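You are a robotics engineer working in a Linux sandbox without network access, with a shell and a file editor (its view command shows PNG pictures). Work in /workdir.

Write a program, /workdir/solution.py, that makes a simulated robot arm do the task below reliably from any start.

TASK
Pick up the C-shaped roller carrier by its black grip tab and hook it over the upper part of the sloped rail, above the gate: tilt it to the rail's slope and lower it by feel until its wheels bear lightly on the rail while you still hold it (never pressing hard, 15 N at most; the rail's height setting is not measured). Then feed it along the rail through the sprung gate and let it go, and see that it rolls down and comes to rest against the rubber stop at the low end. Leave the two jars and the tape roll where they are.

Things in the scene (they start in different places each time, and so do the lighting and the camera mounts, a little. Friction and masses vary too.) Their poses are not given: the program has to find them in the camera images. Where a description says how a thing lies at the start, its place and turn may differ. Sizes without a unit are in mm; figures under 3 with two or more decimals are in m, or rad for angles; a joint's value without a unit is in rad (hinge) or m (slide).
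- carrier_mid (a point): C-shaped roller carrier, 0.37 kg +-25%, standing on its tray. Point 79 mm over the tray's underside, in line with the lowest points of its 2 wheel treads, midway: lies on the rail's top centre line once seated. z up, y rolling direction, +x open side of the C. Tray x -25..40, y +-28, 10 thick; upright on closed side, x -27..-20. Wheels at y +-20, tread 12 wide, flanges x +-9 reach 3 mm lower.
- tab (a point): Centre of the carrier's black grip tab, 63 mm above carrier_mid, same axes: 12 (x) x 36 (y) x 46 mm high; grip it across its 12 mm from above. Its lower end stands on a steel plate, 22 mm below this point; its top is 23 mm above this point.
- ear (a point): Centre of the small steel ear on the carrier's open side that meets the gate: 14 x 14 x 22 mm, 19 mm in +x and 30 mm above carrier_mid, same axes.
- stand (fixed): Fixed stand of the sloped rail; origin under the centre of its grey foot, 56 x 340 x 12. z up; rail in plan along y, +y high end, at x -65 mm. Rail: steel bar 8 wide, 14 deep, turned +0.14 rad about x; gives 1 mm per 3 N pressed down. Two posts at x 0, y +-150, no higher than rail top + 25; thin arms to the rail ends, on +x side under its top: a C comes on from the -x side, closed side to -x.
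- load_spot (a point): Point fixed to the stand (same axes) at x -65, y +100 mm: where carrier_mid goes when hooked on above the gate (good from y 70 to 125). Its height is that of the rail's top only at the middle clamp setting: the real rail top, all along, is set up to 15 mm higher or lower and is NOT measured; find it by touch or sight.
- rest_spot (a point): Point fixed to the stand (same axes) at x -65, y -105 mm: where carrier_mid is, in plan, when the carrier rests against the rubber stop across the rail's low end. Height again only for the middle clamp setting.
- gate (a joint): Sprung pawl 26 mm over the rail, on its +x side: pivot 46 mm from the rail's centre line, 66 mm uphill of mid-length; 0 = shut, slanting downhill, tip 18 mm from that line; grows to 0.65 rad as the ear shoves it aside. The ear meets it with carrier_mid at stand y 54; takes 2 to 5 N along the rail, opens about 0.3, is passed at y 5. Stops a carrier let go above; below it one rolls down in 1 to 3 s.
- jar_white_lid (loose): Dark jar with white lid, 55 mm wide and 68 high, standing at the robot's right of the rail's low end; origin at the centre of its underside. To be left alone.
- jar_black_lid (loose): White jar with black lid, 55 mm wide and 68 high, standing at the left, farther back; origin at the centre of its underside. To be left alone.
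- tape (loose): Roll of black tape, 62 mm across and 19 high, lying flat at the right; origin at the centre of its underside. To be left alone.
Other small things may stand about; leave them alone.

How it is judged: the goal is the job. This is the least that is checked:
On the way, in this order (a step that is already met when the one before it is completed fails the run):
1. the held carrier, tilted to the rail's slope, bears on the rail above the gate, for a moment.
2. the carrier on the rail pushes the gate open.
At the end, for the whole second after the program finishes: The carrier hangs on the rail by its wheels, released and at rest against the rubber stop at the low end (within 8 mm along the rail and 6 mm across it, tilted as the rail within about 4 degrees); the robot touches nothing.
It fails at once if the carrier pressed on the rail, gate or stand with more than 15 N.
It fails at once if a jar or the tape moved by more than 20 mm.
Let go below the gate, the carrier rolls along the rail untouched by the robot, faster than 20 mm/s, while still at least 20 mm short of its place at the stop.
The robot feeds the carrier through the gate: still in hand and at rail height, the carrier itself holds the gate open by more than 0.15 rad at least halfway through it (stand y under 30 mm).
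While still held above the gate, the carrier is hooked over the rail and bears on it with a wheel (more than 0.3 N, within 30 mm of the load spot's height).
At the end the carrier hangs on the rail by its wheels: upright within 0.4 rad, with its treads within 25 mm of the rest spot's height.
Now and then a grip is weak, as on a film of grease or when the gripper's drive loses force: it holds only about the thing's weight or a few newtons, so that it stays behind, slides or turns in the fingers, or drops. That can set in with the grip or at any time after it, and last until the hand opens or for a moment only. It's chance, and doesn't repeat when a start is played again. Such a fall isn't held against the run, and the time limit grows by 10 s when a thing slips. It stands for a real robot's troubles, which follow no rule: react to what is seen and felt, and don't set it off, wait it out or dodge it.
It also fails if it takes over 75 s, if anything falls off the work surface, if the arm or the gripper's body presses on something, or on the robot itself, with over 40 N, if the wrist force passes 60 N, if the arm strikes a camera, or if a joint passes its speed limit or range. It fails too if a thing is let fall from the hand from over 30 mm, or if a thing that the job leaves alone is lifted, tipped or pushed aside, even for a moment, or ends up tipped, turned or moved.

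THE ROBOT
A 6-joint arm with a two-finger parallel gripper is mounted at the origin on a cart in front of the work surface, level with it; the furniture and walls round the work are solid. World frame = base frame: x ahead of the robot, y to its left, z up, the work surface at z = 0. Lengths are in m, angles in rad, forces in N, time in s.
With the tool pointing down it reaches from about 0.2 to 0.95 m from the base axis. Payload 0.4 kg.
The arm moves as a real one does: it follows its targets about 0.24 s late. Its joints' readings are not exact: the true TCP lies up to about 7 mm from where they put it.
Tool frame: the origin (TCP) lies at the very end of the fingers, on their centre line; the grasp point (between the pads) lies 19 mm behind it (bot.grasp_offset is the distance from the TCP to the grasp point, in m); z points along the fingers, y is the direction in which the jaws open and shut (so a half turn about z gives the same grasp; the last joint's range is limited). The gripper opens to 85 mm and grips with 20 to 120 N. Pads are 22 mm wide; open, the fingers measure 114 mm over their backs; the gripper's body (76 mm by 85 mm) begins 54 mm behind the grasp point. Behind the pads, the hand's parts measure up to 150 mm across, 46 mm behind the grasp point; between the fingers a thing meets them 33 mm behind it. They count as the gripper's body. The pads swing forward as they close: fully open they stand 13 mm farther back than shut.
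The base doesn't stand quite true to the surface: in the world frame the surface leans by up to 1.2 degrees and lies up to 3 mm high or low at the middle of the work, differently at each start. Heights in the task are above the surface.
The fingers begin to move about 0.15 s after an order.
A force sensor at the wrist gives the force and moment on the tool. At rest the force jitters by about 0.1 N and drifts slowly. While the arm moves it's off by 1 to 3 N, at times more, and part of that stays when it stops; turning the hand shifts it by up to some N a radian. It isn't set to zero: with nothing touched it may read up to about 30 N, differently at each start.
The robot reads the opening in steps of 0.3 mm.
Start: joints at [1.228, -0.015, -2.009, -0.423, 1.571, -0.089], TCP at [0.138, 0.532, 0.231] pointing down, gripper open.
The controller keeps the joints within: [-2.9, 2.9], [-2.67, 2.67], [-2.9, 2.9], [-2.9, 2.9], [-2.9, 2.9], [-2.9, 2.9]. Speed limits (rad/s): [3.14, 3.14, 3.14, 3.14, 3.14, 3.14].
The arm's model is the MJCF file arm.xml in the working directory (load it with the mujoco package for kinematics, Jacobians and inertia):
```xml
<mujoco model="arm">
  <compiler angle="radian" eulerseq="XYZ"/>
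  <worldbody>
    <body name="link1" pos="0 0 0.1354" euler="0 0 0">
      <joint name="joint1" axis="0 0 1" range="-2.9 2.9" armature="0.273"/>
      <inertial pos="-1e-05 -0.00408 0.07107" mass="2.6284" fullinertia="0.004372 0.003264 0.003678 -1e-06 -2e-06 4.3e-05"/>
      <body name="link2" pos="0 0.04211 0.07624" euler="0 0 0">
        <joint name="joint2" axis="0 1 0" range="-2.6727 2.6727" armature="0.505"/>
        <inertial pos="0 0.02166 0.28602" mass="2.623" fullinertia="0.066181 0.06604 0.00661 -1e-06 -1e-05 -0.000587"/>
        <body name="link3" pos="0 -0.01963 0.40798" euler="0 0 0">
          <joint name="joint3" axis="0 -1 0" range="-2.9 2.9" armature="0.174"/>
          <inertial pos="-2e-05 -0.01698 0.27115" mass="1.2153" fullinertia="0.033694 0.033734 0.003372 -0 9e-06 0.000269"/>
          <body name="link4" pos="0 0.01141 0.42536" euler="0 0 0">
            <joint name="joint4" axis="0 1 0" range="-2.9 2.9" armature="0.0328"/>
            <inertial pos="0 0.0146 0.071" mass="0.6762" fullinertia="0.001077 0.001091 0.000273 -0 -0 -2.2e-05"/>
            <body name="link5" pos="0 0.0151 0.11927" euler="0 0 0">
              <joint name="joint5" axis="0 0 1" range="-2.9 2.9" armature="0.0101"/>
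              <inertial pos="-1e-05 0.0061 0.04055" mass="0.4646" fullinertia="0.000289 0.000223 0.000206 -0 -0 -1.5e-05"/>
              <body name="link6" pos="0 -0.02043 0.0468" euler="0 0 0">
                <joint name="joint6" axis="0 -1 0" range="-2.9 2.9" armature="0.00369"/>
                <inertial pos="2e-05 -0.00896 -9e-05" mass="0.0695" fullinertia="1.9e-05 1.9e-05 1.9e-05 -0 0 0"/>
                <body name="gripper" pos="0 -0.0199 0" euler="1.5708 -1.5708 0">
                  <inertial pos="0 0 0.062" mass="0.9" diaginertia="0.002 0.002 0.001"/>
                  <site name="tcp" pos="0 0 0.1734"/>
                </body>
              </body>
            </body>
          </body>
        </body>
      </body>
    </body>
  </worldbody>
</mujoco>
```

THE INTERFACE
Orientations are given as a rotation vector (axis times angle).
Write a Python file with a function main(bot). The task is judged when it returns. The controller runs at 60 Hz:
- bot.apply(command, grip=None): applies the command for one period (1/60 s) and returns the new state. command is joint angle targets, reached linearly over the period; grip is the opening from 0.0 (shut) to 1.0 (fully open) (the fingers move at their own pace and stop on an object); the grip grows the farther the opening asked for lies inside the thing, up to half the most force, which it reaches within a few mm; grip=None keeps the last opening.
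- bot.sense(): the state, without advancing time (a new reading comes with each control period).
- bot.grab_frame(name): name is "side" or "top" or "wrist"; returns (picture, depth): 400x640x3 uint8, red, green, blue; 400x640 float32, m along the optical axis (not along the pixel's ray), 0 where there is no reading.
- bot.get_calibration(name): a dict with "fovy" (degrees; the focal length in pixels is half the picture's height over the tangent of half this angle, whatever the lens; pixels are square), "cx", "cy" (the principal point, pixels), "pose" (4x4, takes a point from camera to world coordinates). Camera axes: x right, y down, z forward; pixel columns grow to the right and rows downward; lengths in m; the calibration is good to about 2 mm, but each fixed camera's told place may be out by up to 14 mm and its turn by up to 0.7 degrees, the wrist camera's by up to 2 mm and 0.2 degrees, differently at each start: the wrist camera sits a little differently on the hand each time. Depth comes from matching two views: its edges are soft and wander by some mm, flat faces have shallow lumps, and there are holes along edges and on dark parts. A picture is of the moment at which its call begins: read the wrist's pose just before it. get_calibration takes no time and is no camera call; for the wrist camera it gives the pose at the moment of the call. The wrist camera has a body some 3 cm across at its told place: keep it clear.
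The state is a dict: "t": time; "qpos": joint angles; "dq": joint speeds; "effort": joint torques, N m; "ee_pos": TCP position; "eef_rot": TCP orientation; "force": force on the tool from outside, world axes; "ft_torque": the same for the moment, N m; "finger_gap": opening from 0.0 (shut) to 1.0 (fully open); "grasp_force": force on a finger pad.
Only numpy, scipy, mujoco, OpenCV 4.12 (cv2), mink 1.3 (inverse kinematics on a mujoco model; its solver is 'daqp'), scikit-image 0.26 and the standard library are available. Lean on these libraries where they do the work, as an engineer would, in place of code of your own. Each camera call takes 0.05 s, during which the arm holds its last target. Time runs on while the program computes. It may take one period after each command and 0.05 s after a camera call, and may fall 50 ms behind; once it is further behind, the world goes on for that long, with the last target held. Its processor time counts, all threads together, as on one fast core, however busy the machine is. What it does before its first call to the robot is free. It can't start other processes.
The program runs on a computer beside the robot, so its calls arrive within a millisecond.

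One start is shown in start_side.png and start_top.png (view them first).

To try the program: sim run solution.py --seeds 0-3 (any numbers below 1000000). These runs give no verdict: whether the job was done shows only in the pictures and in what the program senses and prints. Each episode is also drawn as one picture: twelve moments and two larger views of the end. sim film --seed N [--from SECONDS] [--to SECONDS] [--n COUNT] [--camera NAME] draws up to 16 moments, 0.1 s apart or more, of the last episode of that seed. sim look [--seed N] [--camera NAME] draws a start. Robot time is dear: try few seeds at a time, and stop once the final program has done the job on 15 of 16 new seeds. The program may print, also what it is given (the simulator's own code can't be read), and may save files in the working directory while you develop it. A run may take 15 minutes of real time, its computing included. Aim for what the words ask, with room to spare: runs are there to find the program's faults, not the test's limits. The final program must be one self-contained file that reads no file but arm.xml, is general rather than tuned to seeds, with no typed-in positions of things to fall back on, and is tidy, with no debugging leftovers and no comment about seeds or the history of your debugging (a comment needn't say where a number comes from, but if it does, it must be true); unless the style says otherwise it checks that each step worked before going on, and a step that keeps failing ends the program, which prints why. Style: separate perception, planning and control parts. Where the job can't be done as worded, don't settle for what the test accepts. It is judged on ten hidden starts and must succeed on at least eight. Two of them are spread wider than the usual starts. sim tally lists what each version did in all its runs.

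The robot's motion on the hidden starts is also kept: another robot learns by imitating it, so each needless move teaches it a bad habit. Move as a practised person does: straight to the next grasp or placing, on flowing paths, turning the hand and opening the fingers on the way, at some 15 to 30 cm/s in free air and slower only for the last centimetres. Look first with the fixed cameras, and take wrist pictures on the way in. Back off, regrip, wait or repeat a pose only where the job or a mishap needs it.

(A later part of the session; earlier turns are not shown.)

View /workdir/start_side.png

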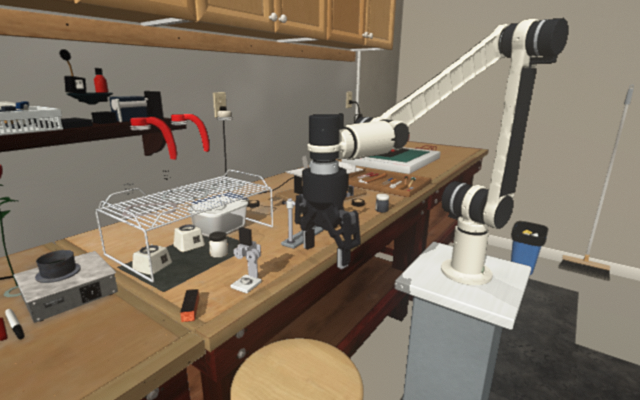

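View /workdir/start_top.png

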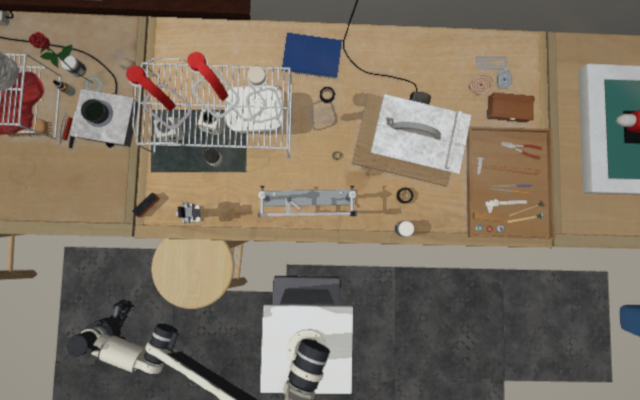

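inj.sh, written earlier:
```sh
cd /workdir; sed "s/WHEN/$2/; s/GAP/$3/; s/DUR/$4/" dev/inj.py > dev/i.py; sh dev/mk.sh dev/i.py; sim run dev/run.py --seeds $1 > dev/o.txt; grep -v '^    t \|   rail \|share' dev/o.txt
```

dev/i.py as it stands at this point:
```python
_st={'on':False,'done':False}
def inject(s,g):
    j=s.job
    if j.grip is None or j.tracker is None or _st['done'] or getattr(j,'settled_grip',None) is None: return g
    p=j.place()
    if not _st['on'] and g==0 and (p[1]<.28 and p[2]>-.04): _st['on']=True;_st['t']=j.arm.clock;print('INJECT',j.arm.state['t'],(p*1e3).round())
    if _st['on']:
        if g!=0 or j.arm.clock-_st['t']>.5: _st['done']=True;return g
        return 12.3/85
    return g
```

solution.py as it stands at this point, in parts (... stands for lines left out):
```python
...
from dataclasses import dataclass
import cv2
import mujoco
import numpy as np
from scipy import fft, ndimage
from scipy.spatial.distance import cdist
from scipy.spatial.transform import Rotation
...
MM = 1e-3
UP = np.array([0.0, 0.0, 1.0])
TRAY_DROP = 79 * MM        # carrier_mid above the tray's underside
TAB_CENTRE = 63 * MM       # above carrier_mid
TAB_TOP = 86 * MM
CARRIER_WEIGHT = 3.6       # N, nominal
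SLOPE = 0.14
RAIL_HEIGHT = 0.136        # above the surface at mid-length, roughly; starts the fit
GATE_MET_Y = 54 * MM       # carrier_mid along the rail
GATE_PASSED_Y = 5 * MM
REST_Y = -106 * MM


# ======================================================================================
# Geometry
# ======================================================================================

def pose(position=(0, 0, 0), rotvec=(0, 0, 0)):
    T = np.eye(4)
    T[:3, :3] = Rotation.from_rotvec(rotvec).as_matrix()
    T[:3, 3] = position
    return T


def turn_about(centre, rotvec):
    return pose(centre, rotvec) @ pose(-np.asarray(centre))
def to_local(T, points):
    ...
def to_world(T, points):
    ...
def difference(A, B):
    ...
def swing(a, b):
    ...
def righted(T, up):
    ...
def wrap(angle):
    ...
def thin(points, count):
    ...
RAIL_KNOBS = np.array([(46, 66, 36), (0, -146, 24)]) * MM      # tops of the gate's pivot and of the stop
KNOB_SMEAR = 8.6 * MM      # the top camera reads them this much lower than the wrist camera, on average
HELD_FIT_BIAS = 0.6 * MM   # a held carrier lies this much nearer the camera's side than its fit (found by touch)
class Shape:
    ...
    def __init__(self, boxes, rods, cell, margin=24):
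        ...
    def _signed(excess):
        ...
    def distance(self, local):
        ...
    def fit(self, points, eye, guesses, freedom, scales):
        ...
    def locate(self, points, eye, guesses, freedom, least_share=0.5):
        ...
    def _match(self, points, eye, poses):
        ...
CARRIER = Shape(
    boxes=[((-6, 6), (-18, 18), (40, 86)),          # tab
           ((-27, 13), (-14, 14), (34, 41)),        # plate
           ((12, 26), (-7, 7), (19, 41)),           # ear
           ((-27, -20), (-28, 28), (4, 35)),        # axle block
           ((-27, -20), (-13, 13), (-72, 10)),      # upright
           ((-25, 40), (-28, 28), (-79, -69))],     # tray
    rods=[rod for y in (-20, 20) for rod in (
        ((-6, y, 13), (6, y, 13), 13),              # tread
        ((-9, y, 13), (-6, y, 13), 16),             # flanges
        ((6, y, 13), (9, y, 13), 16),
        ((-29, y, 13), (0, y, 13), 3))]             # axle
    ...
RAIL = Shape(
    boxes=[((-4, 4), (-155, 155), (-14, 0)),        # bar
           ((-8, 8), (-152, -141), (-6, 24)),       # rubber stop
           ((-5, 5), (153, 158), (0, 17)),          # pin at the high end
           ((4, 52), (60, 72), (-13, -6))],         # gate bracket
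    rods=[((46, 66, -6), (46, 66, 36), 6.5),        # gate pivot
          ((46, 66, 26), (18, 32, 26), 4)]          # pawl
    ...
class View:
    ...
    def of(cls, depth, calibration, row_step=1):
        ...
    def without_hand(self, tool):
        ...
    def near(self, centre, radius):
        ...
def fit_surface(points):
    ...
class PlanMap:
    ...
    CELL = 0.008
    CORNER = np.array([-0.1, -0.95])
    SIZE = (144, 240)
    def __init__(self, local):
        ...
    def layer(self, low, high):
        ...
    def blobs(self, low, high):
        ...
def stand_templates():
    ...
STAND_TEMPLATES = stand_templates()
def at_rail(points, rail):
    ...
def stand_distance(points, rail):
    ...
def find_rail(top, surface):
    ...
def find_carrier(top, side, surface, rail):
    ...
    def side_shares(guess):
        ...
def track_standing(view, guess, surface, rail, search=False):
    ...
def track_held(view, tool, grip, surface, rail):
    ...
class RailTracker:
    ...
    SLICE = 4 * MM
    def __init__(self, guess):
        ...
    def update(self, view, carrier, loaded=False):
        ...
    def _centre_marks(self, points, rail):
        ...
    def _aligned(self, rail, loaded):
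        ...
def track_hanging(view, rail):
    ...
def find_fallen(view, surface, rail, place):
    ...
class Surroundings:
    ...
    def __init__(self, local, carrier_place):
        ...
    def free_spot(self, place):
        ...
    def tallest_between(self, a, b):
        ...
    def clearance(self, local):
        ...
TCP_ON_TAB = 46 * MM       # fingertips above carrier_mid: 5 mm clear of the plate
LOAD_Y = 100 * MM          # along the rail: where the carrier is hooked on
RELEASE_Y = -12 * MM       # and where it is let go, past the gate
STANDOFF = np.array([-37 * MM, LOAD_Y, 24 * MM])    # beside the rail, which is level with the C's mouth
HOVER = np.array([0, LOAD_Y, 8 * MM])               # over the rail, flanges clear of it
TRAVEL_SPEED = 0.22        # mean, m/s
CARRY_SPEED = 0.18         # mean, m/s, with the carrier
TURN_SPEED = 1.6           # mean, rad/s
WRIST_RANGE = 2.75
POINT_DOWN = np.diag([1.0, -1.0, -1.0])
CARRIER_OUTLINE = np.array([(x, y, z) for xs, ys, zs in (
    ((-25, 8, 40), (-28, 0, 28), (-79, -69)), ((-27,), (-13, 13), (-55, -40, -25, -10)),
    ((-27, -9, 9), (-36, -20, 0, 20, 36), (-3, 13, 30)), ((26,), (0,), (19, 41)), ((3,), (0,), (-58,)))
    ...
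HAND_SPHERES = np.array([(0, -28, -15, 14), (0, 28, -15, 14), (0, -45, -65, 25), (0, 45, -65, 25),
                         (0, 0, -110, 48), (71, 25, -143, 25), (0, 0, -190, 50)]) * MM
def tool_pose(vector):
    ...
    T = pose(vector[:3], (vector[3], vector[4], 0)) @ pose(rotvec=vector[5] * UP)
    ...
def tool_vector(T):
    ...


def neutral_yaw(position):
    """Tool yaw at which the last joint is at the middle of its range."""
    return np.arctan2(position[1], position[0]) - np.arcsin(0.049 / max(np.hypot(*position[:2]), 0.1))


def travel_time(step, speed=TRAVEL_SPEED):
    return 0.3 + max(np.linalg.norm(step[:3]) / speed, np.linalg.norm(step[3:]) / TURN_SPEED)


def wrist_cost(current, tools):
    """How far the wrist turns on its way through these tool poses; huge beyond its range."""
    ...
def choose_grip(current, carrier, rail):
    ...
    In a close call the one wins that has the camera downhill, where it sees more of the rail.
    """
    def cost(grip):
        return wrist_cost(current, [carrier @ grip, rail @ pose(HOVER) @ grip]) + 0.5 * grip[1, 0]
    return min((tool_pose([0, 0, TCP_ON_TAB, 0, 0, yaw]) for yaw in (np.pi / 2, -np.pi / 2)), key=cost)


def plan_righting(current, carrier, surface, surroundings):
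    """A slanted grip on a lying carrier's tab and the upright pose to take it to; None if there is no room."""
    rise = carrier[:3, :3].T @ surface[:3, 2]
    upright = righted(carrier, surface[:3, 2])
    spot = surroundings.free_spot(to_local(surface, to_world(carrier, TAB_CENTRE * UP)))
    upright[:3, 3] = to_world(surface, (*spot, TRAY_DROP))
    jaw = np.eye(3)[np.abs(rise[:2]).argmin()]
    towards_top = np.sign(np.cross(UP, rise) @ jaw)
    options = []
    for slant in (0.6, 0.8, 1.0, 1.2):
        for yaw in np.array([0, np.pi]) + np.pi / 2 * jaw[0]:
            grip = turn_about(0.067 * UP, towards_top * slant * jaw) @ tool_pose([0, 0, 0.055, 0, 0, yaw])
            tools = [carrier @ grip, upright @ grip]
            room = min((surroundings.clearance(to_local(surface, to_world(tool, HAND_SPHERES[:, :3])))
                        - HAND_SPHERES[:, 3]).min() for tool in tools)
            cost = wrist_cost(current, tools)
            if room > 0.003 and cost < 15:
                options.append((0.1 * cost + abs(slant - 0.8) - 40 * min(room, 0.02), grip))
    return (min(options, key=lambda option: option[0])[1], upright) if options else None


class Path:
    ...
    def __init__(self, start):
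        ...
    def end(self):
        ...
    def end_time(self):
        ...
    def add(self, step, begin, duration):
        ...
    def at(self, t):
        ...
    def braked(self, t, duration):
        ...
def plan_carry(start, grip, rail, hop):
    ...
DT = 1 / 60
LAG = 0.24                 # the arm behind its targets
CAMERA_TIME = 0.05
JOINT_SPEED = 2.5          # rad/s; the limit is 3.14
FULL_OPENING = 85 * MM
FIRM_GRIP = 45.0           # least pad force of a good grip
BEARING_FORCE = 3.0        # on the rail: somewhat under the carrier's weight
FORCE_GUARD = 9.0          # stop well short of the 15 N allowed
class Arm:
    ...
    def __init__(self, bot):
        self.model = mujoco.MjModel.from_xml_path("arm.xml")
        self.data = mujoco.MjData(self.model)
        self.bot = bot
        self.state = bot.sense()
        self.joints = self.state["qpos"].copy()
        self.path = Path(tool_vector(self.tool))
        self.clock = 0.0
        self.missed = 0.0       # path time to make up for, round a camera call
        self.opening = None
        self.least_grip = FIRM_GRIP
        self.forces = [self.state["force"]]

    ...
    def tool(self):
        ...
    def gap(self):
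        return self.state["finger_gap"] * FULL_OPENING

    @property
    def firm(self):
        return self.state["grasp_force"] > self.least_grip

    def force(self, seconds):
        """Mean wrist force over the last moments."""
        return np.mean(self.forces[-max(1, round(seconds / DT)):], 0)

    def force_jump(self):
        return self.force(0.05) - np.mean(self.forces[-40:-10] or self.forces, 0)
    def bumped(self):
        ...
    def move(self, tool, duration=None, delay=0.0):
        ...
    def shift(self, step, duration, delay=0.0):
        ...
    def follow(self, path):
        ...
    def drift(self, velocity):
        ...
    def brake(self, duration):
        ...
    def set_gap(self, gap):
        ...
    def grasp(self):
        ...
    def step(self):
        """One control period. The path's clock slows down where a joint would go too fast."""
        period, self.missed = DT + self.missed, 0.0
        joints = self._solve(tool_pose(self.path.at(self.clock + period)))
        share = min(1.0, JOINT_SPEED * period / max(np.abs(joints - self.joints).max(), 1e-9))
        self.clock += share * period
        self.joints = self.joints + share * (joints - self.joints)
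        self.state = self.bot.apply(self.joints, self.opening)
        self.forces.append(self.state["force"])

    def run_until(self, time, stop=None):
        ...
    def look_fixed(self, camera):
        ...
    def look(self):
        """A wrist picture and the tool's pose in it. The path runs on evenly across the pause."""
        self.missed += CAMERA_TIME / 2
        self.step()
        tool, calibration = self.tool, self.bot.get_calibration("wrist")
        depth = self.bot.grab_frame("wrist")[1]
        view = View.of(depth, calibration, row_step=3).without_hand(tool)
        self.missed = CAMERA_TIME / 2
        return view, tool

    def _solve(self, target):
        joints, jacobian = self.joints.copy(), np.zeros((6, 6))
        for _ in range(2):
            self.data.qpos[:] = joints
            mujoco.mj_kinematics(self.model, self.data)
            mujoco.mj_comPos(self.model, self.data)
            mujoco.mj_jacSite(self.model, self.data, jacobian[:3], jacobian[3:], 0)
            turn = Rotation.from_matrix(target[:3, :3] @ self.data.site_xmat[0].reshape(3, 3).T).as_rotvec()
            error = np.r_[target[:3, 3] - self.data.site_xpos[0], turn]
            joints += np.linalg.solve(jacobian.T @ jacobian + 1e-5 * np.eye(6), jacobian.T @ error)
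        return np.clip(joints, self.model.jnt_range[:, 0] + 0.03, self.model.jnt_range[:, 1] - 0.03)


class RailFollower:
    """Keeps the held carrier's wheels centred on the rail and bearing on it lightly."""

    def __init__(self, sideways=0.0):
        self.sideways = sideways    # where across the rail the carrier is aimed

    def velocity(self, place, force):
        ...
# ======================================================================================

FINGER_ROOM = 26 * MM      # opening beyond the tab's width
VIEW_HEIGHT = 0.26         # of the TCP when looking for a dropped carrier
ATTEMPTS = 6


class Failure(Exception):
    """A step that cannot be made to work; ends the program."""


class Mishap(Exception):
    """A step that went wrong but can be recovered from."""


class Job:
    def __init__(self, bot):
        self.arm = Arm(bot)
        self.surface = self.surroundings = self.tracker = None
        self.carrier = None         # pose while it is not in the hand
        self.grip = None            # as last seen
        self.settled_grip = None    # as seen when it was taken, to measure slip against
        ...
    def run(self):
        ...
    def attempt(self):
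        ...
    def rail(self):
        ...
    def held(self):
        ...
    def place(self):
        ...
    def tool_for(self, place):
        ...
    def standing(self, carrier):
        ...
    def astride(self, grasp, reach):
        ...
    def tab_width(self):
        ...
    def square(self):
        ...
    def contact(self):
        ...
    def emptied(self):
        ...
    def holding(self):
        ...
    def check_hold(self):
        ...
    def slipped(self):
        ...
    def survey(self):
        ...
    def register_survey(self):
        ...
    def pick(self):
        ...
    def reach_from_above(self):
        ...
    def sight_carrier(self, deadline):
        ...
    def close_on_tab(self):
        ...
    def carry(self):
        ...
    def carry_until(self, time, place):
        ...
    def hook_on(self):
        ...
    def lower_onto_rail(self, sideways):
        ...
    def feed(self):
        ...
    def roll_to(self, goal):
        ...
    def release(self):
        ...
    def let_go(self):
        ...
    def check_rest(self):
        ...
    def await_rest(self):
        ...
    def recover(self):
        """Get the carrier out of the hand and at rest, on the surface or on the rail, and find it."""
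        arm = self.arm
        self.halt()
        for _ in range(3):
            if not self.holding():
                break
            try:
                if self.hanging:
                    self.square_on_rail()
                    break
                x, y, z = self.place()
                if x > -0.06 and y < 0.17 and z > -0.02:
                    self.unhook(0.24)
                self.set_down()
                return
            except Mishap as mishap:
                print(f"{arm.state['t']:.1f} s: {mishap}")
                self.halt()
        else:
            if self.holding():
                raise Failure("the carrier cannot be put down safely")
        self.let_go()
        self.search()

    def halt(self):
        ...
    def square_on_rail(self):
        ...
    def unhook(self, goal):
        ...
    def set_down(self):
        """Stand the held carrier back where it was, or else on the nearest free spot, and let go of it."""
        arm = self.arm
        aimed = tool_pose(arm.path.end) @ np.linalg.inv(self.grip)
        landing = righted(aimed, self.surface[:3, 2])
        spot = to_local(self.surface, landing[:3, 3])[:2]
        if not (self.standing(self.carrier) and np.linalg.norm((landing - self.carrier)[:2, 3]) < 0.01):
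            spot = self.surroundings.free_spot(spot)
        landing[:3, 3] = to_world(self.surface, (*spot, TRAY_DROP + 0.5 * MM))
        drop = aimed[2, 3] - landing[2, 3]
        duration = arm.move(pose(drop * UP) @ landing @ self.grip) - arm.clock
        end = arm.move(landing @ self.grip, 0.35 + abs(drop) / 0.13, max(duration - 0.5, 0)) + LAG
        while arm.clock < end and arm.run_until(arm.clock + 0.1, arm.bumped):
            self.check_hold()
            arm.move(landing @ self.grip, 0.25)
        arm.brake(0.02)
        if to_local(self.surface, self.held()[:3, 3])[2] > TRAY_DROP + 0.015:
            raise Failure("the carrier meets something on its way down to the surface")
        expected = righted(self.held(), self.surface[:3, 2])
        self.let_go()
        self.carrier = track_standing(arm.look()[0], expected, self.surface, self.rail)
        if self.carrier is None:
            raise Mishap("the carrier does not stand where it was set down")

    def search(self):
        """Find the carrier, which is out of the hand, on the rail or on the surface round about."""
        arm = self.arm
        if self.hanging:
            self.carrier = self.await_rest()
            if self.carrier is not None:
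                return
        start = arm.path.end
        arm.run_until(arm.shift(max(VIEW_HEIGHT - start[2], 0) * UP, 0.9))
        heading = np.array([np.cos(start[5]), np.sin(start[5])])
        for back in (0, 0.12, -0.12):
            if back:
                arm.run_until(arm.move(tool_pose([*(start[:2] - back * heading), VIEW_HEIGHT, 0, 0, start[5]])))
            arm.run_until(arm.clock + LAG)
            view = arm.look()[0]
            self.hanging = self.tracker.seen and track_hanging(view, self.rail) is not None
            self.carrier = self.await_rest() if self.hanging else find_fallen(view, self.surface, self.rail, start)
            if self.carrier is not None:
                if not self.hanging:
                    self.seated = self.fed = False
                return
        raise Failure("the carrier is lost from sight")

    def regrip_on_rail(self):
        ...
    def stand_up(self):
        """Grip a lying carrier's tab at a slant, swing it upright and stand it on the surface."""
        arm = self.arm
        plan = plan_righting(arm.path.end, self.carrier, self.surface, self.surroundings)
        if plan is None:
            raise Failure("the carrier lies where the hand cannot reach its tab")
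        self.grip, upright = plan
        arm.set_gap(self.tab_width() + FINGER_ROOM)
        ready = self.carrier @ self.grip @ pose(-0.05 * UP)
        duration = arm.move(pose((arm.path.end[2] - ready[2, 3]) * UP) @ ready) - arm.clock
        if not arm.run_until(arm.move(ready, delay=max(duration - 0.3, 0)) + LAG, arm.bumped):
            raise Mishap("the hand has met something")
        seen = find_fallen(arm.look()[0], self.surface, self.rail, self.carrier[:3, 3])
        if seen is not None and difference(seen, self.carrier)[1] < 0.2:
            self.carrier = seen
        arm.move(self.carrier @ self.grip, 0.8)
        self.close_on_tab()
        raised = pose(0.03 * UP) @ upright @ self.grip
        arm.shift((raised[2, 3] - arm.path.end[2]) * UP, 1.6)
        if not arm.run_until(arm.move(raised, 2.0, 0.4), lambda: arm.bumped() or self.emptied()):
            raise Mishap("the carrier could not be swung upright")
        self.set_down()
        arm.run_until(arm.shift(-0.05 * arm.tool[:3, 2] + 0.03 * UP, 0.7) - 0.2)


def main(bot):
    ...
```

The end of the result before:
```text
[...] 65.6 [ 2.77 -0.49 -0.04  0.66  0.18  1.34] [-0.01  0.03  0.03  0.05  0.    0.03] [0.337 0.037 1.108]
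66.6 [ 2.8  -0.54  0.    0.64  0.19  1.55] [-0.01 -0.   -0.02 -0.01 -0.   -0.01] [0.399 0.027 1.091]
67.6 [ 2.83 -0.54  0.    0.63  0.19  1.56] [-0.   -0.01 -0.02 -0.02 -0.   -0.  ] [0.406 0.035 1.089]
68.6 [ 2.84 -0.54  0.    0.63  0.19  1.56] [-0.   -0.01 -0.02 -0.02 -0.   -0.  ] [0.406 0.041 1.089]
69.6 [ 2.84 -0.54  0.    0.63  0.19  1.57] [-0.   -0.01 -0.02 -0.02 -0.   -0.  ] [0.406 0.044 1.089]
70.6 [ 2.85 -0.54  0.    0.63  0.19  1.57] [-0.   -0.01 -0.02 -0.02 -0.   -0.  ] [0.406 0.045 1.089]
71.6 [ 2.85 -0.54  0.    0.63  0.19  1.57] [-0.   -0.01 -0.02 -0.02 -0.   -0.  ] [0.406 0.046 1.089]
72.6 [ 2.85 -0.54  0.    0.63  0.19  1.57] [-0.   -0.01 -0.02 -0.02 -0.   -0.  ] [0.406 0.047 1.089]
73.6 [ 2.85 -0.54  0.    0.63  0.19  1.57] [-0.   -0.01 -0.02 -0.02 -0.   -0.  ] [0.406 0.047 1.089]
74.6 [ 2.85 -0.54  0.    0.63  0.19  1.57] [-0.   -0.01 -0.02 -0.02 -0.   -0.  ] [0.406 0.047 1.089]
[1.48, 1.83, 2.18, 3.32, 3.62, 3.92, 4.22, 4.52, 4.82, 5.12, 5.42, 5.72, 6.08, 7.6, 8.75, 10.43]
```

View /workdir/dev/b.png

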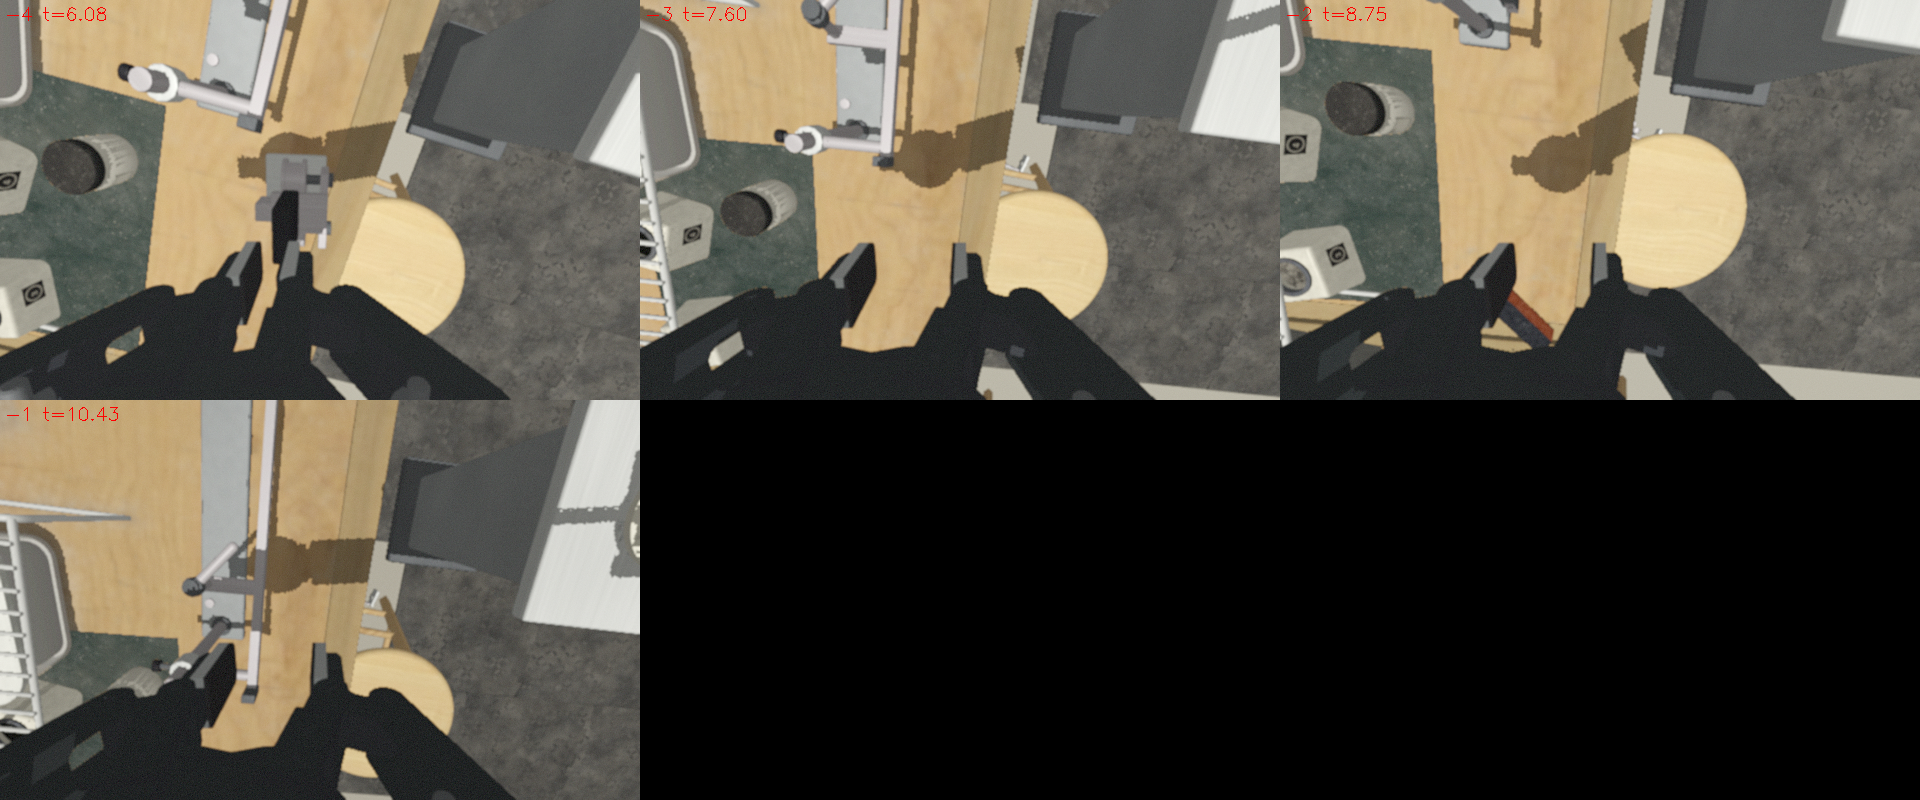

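```bash
cd /workdir; python - <<'E'
s=open('dev/src.py').read()
def rep(a,b):
    global s
    assert s.count(a)==1,(s.count(a),a)
    s=s.replace(a,b)
def between(a,b,new):
    global s
    i=s.index(a);j=s.index(b,i);s=s[:i]+new+s[j:]
between("    def _solve(self","class RailFollower","\n")
s=s.replace("        return view, tool\n\n\nclass RailF","        return view, tool\n\n\nclass RailF")
rep('''        self.model = mujoco.MjModel.from_xml_path("arm.xml")
        self.data = mujoco.MjData(self.model)
        self.bot = bot
''','''        self.kinematics = Kinematics()
        self.bot = bot
''')
rep('''        joints = self._solve(tool_pose(self.path.at(self.clock + period)))
''','''        joints = self.kinematics.solve(tool_pose(self.path.at(self.clock + period)), self.joints)
        if joints is None:
            raise Failure("the path leads beyond the arm's range")
''')
rep('''    def force(self, seconds):''','''    def can_reach(self, tools):
        return self.kinematics.can_follow(self.joints, [tool_vector(self.tool), *map(tool_vector, tools)])

    def force(self, seconds):''')
rep('''def travel_time(''','''class Kinematics:
    """Inverse kinematics that stays on the branch it starts from."""

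    def __init__(self):
        self.model = mujoco.MjModel.from_xml_path("arm.xml")
        self.data = mujoco.MjData(self.model)

    def solve(self, tool, near, margin=0.03):
        """Joint angles for a tool pose close to that of the angles `near`; None if out of range."""
        joints, jacobian = near.copy(), np.zeros((6, 6))
        for _ in range(8):
            self.data.qpos[:] = joints
            mujoco.mj_kinematics(self.model, self.data)
            turn = Rotation.from_matrix(tool[:3, :3] @ self.data.site_xmat[0].reshape(3, 3).T).as_rotvec()
            error = np.r_[tool[:3, 3] - self.data.site_xpos[0], turn]
            if np.abs(error).max() < 2e-5:
                return joints if (np.abs(joints) < self.model.jnt_range[:, 1] - margin).all() else None
            mujoco.mj_comPos(self.model, self.data)
            mujoco.mj_jacSite(self.model, self.data, jacobian[:3], jacobian[3:], 0)
            joints += np.linalg.solve(jacobian.T @ jacobian + 1e-5 * np.eye(6), jacobian.T @ error)
        return None

    def can_follow(self, joints, vectors):
        """Whether straight strokes through these tool vectors stay well inside the joints' ranges."""
        for start, end in zip(vectors, vectors[1:]):
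            for vector in np.linspace(start, end, 7)[1:]:
                joints = self.solve(tool_pose(vector), joints, margin=0.15)
                if joints is None:
                    return False
        return True


def travel_time(''')
between("def plan_righting","    rise = carrier",'''def righting_options(current, carrier, surface, surroundings):
    """Ways to stand a lying carrier up that leave the hand room, best first: (slanted grip, upright pose)."""
''')
rep("for slant in (0.6, 0.8, 1.0, 1.2)","for slant in (0.4, 0.6, 0.8, 1.0, 1.2)")
rep("    return (min(options, key=lambda option: option[0])[1], upright) if options else None\n","    return [(grip, upright) for _, grip in sorted(options, key=lambda option: option[0])]\n")
between("        plan = plan_righting(","        if not arm.run_until(arm.move(ready",'''        for self.grip, upright in righting_options(arm.path.end, self.carrier, self.surface, self.surroundings):
            ready = self.carrier @ self.grip @ pose(-0.05 * UP)
            over = pose((arm.path.end[2] - ready[2, 3]) * UP) @ ready
            if arm.can_reach([over, ready, self.carrier @ self.grip, pose(0.05 * UP) @ upright @ self.grip]):
                break
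        else:
            raise Failure("the carrier lies where the hand cannot reach its tab")
        arm.set_gap(self.tab_width() + FINGER_ROOM)
        duration = arm.move(over) - arm.clock
''')
rep('''        self.set_down()
        arm.run_until(arm.shift(-0.05 * arm.tool[:3, 2] + 0.03 * UP, 0.7) - 0.2)
''','''        self.set_down()
''')
between("        expected = righted(self.held()","    def search",'''        self.carrier = righted(self.held(), self.surface[:3, 2])
        self.let_go()
        if self.grip[2, 2] > -0.95:     # a slanted hand has to come off the tab before it can turn
            arm.run_until(arm.shift(-0.05 * arm.tool[:3, 2] + 0.03 * UP, 0.7) - 0.2)
        seen = track_standing(arm.look()[0], self.carrier, self.surface, self.rail)
        if seen is not None:
            self.carrier = seen

''')
# exceptions first
between("class Failure(Exception)","class Job:","")
rep("REST_Y = -106 * MM\n",'''REST_Y = -106 * MM


class Failure(Exception):
    """A step that cannot be made to work; ends the program."""


class Mishap(Exception):
    """A step that went wrong but can be recovered from."""
''')
open('dev/src.py','w').write(s)
E
sh dev/inj.sh 22 'j.hanging and p[1]<.047' 20 9;  sh dev/inj.sh 0,21 'p[1]<.28 and p[2]>-.04' 12.3 .5
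```

```text
seed 22: ran (16.13 s, 0.08 s of it while the program computed)
  peaks (forces smoothed over 0.04 s; joint_speed as a share of its limit): {'wrist_N': 4.14, 'joint_speed': 0.6}
  printed:
       cand 0.085 [0.515 0.452 0.154] 161 0.78 1.53
    carry plan 0.0 0.01834472514444941 3.301905579505243 0.03
    seated 9.1667 [ 0.4 99.8 -0.8] [-0.3 -0.3  3. ]
    INJECT 10.8167 [ 0. 47. -1.]
    11.1 s: the grip has gone weak on the rail
    found True [[0.999, -0.041, -0.007, 0.51], [0.039, 0.99, -0.134, -0.21], [0.013, 0.134, 0.991, 0.126]]
    rest 14.7833 [  -2.6 -105.7   -1.1] [-0.1 -0.8 -0.1]
    done: the carrier hangs on the rail, at rest against the stop
    key 06416
seed 22 drawn, picture: /workdir/pics/film_66_22.png
1 run
seed 0: ran (8.92 s, 0.25 s of it while the program computed)
  peaks (forces smoothed over 0.04 s; joint_speed as a share of its limit): {'wrist_N': 4.07, 'joint_speed': 0.58}
  printed:
       cand 0.085 [0.527 0.476 0.159] 171 0.75 1.41
    carry plan 0.0 0.0196146675726873 3.300827160616111 0.03
    INJECT 5.6 [-48. 278. -17.]
    5.8 s: the grip has gone weak
    5.9 s: the carrier is not seen between the fingers
    found False [[-0.01, -0.225, -0.974, 0.398], [-0.014, 0.974, -0.225, 0.099], [1.0, 0.011, -0.013, 0.035]]
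    stopped: the carrier lies where the hand cannot reach its tab
    key 79277
seed 21: ran (27.08 s, 0.27 s of it while the program computed)
  peaks (forces smoothed over 0.04 s; joint_speed as a share of its limit): {'wrist_N': 4.89, 'joint_speed': 0.83}
  printed:
       cand 0.085 [0.586 0.344 0.157] 186 0.63 1.19
    carry plan 0.15 0.01859869294826428 1.927208103827721 0.03
    INJECT 4.925 [-21. 259. -39.]
    5.1 s: the grip has gone weak
    5.2 s: the carrier is not seen between the fingers
    found False [[0.008, 0.274, -0.962, 0.446], [0.009, 0.962, 0.274, 0.273], [1.0, -0.011, 0.005, 0.034]]
    carry plan 0.0 0.024 1.6234590091182604 0.03
    seated 21.45 [  0.3 100.3  -0.5] [-0.6  0.3  2.9]
    rest 25.7333 [   0.3 -104.9   -1.1] [0.1 1.7 0. ]
    done: the carrier hangs on the rail, at rest against the stop
    key 67600
seed 0 drawn, picture: /workdir/pics/film_68_0.png
seed 21 drawn, picture: /workdir/pics/film_68_21.png
2 run
```

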